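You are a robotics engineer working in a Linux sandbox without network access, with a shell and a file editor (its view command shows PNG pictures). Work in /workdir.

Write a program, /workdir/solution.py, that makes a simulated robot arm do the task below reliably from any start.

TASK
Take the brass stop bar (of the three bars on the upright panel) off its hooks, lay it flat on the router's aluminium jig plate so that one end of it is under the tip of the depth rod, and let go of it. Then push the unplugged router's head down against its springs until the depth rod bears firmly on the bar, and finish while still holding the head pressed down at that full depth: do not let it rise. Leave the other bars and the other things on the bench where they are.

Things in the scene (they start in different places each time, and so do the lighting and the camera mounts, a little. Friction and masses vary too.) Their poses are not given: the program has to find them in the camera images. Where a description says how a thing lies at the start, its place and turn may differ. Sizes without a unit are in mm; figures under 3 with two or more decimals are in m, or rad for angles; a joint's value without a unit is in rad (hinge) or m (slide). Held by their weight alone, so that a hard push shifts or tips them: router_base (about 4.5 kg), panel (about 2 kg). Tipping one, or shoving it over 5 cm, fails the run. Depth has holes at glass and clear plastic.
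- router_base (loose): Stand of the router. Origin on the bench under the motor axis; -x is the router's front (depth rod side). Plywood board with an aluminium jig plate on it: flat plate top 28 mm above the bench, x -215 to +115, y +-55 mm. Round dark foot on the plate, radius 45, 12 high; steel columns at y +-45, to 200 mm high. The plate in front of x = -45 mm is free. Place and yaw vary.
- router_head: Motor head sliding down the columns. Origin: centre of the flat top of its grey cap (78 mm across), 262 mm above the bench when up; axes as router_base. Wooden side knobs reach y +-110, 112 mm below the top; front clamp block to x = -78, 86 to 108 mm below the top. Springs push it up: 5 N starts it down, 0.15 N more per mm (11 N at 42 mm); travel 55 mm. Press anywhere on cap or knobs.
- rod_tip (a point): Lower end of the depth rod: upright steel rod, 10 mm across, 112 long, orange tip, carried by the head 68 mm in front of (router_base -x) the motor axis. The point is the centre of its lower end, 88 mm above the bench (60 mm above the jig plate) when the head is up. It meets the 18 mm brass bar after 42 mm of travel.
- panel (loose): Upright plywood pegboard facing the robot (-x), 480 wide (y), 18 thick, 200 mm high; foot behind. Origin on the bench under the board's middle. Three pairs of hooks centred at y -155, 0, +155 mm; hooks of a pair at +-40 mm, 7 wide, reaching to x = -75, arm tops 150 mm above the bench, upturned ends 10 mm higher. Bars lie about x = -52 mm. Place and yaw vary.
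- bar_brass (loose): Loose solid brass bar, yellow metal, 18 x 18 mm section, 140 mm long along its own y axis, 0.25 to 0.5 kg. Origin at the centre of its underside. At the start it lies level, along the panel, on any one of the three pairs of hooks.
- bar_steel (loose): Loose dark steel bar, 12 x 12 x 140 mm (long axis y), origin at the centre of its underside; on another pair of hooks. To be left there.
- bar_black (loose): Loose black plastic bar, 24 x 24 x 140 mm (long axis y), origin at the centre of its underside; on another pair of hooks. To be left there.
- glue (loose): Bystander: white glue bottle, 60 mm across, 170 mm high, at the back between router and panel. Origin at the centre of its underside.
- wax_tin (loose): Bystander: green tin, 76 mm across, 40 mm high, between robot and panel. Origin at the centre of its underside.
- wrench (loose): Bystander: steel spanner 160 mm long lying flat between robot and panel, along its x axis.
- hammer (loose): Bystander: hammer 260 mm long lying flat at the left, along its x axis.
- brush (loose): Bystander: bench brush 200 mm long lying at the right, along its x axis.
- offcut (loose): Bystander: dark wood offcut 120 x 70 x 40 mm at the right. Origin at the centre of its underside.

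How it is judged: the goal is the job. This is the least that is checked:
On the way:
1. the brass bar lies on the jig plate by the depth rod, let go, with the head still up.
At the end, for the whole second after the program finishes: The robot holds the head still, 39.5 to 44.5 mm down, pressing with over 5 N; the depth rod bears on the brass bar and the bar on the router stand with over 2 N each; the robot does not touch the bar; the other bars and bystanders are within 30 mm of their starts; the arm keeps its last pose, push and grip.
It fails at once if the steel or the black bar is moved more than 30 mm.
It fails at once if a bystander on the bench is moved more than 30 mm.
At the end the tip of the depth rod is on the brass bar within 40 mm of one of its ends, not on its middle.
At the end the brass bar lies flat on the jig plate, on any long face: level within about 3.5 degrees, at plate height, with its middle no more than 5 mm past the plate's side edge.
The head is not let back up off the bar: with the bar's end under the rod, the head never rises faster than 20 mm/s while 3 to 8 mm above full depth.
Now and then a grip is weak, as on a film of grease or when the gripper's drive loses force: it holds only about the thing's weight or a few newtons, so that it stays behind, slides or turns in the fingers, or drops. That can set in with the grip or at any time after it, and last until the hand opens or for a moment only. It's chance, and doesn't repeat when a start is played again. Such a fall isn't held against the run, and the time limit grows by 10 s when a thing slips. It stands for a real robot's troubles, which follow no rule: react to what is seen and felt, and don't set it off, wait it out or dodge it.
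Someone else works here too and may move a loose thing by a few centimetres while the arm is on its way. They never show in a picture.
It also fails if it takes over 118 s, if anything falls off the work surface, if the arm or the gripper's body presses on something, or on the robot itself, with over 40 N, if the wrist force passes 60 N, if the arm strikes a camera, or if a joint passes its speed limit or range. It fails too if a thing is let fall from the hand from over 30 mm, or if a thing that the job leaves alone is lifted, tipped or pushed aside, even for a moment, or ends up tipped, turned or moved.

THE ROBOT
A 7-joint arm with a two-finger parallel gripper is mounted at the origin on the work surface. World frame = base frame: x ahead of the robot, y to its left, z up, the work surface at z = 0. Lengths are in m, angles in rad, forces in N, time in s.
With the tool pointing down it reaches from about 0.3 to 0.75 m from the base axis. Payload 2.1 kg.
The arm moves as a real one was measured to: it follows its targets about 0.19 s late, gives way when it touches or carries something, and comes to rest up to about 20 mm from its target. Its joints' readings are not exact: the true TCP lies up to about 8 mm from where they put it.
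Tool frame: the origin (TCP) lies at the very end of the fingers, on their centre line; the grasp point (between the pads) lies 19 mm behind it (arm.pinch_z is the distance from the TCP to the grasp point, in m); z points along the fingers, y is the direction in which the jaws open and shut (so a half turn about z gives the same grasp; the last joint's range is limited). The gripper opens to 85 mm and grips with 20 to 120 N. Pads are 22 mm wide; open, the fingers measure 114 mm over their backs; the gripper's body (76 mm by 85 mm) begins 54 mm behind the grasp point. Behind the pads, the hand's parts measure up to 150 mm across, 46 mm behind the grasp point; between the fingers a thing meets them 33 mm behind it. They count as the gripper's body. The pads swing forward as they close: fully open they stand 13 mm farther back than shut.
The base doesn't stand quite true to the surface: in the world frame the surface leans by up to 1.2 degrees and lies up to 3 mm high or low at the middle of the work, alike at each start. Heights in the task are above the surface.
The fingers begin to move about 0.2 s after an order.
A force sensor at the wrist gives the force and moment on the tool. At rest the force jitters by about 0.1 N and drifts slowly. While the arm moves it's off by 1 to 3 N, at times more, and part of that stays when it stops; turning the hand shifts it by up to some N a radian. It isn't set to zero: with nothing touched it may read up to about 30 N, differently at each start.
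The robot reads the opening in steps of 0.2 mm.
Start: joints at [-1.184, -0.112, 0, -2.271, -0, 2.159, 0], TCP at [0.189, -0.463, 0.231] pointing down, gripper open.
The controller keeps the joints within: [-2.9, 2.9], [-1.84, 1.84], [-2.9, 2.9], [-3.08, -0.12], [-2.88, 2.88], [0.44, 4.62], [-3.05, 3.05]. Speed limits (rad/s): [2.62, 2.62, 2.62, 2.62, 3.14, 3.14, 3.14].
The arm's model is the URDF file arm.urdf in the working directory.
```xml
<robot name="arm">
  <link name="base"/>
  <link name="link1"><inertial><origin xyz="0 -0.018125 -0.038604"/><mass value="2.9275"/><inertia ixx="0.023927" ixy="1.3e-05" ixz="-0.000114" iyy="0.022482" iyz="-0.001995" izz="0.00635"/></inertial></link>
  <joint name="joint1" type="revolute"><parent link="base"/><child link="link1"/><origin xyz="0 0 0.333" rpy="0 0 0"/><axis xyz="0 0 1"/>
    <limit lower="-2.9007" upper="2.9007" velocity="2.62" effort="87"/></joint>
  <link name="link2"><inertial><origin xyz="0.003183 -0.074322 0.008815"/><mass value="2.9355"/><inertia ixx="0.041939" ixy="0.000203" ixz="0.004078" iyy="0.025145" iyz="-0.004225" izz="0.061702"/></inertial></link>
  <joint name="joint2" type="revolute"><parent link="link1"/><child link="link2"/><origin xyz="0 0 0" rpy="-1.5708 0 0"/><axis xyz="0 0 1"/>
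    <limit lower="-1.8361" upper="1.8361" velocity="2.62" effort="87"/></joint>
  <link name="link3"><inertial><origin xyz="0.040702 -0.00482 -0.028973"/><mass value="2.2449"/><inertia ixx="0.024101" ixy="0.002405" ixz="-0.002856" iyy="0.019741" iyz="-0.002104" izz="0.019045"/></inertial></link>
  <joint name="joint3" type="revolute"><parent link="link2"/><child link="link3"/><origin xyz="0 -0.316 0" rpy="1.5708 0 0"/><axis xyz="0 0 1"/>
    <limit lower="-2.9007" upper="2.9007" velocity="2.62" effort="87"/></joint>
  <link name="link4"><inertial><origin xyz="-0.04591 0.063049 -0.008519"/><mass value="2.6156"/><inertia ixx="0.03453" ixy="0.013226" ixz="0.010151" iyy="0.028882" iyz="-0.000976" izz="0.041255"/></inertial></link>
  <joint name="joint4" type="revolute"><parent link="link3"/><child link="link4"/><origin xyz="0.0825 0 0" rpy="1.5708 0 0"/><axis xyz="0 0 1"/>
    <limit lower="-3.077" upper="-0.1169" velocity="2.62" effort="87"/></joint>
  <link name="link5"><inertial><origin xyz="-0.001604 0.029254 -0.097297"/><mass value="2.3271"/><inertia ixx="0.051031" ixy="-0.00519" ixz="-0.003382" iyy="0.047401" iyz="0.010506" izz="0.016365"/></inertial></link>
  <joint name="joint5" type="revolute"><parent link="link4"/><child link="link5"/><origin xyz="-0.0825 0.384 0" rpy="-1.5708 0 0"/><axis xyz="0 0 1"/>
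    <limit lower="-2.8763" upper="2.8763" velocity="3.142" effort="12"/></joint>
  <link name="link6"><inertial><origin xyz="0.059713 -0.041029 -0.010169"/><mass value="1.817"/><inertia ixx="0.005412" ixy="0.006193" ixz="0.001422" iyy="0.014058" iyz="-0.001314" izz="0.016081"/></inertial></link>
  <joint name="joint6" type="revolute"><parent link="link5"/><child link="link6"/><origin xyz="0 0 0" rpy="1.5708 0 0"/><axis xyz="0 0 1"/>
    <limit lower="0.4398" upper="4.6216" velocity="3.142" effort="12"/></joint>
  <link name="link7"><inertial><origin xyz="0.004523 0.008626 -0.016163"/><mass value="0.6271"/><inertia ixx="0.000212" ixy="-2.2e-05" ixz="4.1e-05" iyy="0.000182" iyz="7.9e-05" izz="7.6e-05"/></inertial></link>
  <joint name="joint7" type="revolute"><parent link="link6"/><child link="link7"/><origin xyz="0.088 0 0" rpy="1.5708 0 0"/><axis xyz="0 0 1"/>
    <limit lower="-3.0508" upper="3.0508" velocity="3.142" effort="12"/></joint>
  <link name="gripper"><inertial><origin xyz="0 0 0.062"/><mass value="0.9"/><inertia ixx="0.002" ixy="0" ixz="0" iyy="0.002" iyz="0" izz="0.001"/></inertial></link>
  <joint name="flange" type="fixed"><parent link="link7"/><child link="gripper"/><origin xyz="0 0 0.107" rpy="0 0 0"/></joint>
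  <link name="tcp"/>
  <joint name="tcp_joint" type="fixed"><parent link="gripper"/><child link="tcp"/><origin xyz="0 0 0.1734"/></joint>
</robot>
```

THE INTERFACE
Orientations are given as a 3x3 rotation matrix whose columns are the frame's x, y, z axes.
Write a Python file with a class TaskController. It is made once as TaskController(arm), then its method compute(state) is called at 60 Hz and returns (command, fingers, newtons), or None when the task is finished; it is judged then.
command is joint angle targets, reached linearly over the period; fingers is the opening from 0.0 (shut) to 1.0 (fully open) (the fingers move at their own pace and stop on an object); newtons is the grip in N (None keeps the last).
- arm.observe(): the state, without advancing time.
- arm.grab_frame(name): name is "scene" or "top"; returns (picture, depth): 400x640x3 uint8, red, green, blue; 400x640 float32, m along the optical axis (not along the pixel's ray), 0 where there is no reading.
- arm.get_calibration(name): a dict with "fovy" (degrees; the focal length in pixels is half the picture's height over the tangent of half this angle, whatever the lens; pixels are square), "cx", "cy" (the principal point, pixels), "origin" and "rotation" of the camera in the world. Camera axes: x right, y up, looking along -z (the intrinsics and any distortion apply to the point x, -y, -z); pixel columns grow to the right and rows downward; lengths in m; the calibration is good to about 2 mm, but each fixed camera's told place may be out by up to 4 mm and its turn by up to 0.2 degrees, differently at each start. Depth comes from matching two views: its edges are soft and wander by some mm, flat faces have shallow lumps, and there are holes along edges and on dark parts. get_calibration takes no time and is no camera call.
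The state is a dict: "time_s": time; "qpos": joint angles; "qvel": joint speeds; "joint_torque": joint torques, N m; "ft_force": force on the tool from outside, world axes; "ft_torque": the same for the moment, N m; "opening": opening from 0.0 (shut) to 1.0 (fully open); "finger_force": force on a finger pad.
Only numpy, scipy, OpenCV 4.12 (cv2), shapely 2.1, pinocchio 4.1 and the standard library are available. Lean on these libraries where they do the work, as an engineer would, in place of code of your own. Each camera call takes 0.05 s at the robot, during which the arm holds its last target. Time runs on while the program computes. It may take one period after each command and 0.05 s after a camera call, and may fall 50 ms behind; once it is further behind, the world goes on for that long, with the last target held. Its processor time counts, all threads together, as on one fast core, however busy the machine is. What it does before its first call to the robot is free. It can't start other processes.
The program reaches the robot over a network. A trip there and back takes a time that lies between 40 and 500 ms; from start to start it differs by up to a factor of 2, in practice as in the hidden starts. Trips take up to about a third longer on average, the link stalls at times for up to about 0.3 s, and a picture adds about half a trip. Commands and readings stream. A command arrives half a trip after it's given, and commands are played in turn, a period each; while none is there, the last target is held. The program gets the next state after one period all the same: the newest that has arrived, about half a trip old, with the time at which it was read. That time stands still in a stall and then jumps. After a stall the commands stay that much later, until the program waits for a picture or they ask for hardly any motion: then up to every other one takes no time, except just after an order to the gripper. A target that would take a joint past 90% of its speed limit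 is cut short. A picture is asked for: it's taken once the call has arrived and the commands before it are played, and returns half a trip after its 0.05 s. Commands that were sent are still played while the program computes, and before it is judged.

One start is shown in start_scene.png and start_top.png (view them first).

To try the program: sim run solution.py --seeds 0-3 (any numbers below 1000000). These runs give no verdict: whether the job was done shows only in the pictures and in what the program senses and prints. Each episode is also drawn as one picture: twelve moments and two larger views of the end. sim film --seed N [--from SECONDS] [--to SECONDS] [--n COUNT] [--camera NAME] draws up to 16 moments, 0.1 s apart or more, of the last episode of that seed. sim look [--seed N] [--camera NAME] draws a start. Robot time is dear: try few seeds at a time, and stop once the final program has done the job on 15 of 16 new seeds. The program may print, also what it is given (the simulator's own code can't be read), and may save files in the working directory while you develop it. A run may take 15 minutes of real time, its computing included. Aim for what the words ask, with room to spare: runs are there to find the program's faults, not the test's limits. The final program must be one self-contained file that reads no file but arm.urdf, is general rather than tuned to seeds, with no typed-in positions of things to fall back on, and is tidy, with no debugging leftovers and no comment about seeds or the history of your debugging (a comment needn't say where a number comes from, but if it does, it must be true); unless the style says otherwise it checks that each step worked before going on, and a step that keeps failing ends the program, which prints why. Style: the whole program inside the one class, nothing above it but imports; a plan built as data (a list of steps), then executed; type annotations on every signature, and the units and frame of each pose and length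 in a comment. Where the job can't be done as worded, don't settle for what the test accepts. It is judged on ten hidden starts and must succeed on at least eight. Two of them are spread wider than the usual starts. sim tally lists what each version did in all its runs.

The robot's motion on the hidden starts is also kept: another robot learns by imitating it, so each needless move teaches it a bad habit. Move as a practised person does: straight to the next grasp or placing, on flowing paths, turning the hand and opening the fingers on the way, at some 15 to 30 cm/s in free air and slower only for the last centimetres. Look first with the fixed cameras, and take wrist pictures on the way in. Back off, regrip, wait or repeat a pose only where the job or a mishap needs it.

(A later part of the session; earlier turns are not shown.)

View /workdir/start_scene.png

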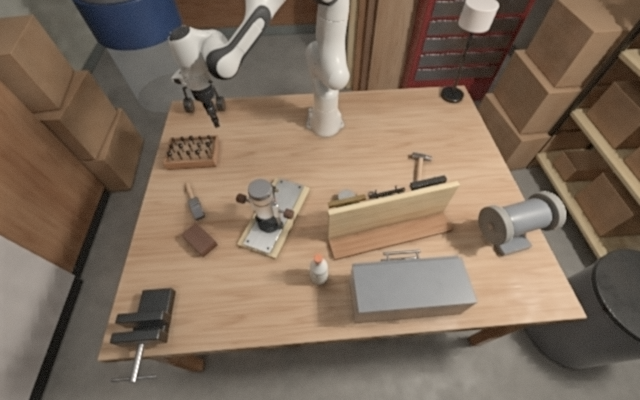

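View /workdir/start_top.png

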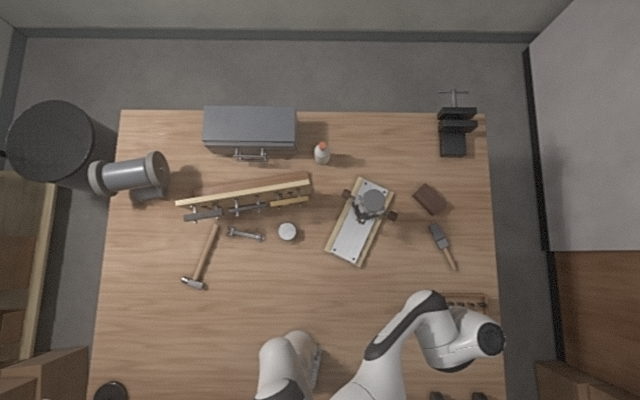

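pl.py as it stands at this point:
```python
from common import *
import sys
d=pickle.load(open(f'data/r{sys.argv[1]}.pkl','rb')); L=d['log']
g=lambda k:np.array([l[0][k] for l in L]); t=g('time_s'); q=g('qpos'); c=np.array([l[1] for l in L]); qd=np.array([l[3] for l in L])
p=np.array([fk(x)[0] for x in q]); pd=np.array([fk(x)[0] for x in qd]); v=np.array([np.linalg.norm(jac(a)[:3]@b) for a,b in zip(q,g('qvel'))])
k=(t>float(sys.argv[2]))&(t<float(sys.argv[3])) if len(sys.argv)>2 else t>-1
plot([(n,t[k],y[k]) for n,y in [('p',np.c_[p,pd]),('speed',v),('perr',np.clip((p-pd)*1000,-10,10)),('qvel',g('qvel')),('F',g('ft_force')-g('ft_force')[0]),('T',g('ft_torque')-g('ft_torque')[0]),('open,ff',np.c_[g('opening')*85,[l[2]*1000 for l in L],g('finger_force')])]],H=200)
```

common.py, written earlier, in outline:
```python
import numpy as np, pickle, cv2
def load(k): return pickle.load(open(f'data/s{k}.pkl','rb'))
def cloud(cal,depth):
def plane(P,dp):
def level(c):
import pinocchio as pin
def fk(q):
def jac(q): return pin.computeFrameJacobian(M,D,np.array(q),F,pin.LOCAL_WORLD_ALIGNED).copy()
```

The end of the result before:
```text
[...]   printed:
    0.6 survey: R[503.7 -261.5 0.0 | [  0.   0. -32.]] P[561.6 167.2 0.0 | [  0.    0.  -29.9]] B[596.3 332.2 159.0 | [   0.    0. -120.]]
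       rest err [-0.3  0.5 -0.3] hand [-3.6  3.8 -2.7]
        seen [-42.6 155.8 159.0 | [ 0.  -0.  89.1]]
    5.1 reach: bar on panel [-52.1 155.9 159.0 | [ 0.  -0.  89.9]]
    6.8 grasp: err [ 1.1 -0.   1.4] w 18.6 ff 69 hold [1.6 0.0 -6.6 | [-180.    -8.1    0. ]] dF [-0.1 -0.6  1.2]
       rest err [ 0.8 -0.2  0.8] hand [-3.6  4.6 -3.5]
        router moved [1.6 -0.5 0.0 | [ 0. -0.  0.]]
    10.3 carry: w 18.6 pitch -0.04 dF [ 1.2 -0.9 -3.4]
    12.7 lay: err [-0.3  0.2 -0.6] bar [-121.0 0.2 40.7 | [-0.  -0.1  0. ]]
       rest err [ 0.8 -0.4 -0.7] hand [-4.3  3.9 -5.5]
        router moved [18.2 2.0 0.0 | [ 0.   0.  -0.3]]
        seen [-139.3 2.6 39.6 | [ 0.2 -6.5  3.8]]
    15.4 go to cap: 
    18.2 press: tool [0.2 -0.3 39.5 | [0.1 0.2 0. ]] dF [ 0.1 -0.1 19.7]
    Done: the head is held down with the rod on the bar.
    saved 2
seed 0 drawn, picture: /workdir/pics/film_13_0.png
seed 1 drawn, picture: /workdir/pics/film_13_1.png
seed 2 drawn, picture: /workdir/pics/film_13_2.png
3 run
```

```bash
cd /workdir; python3 pl.py 3 6 16; cp v.png v2.png; python3 rp.py 3 1 2
```

View /workdir/v2.png

View /workdir/v.png

```text
[(-30, -47.7, 1), (-20, -43.2, 1), (-10, -8.7, 4), (0, 10.1, 11), (10, 5.5, 10), (20, 5.8, 9), (30, 5.2, 12), (40, 6.9, 11), (50, 5.9, 8), (60, 7.5, 7)]
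[(-50, -0.9, 1), (-40, -0.7, 3), (-30, 7.7, 3), (-20, 8.7, 6), (-10, 10.4, 4), (0, 12.9, 9), (10, 7.5, 9), (20, 5.0, 6), (30, 6.0, 4), (40, 5.0, 6), (50, 8.9, 7), (60, -0.3, 5), (70, 5.3, 5)]
[(-20, 5.9, 4), (-10, 10.9, 5), (0, 9.1, 13), (10, 5.6, 11), (20, 4.2, 8), (30, 5.1, 12), (40, 7.1, 7), (50, 7.5, 7), (60, 5.4, 9), (70, 11.4, 1)]
```

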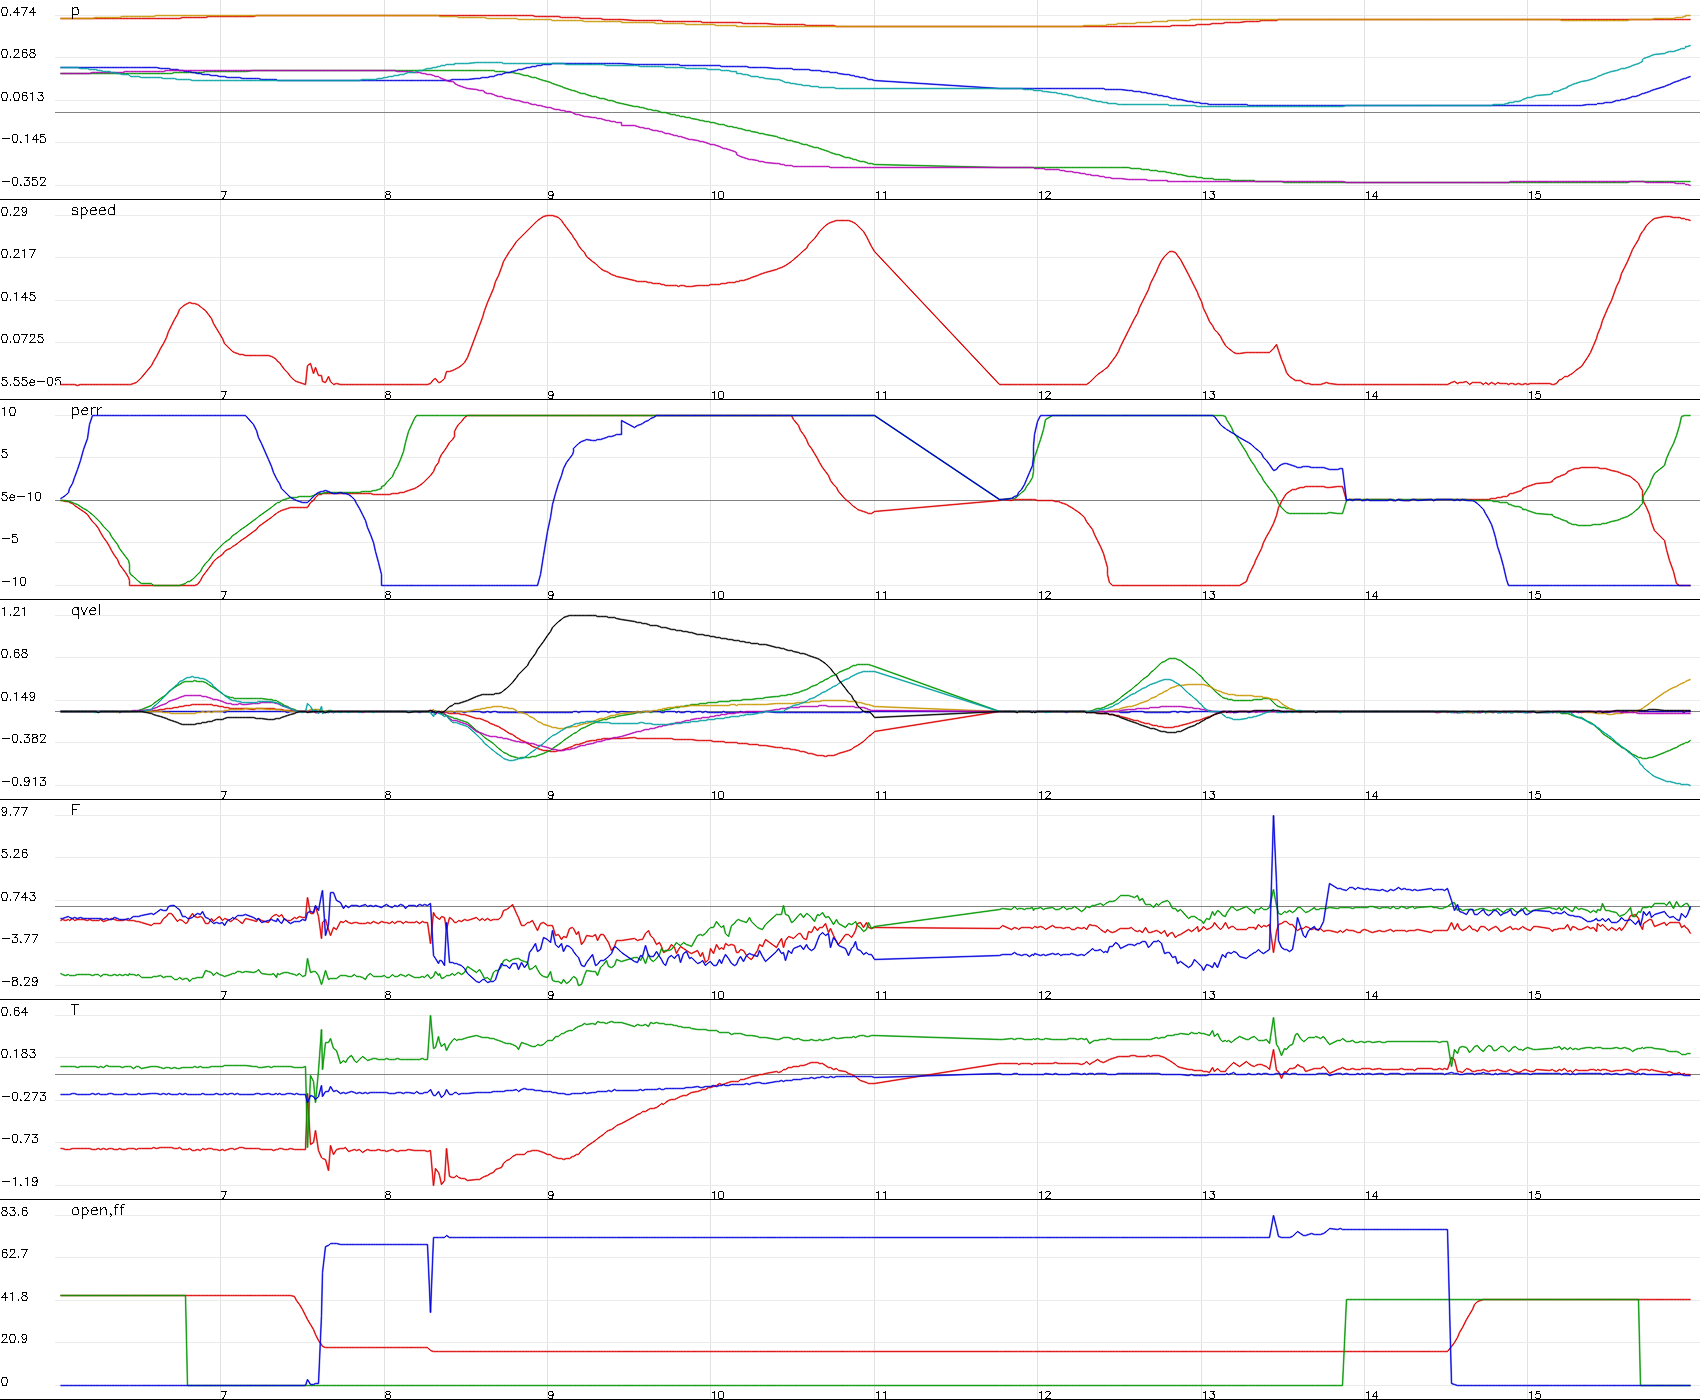

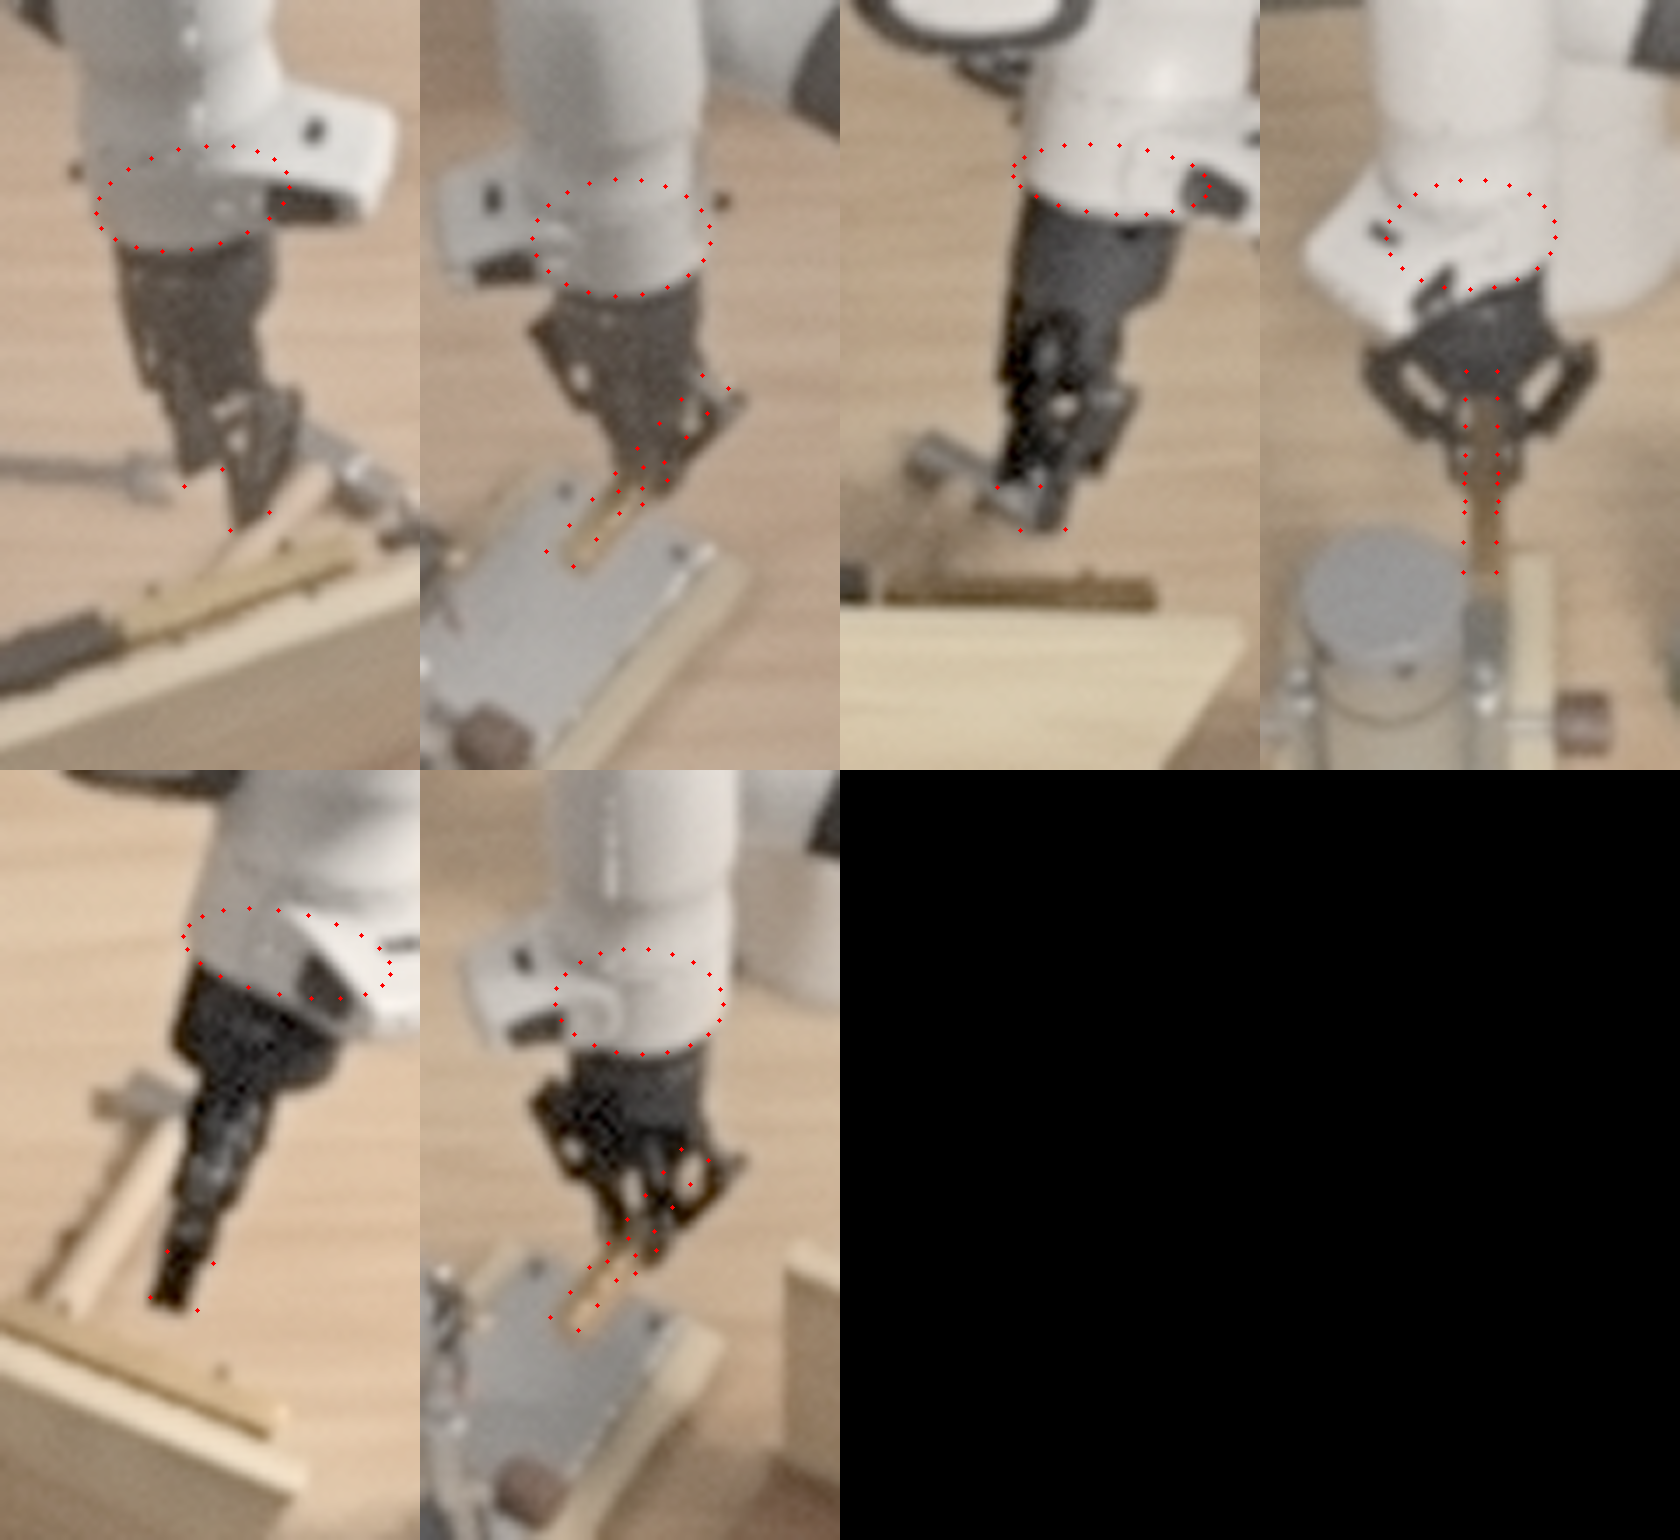

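```bash
cd /workdir; cat > touch.py <<'E'
from common import *
import sys
np.set_printoptions(suppress=True,precision=1,linewidth=200)
for r in sys.argv[1:]:
    L=pickle.load(open(f'data/r{r}.pkl','rb'))['log']; G=[l[0] for l in L if l[5]=='grasp']
    w=np.array([s['opening']*85 for s in G]); T=np.array([s['ft_torque'] for s in G]); Fo=np.array([s['ft_force'] for s in G])
    i0=np.argmax(w<w[0]-1); R=fk(G[i0]['qpos'])[1]; y=R[:,1]*np.sign(R[0,1]); ax=np.cross(R[:,2],y)
    tq=(T-T[i0-1])@ax/.17; i=i0+np.argmax(abs(tq[i0:])>.8)
    print(r,'width',w[i-1:i+1],'force toward board',tq[i:i+3],'offset %.1f'%(np.sign(tq[i])*(w[i-1:i+1].mean()-23)/2))
E
python3 touch.py 0 1 2 3
```

```text
0 width [27.1 24.6] force toward board [ 7.1 -8.2 -2.6] offset 1.4
1 width [28.3 25.8] force toward board [8.1 0.1 2.1] offset 2.0
2 width [35.7 33.2] force toward board [3.9 0.2 3.1] offset 5.7
3 width [34.4 32.1] force toward board [6.  0.6 1. ] offset 5.1
```

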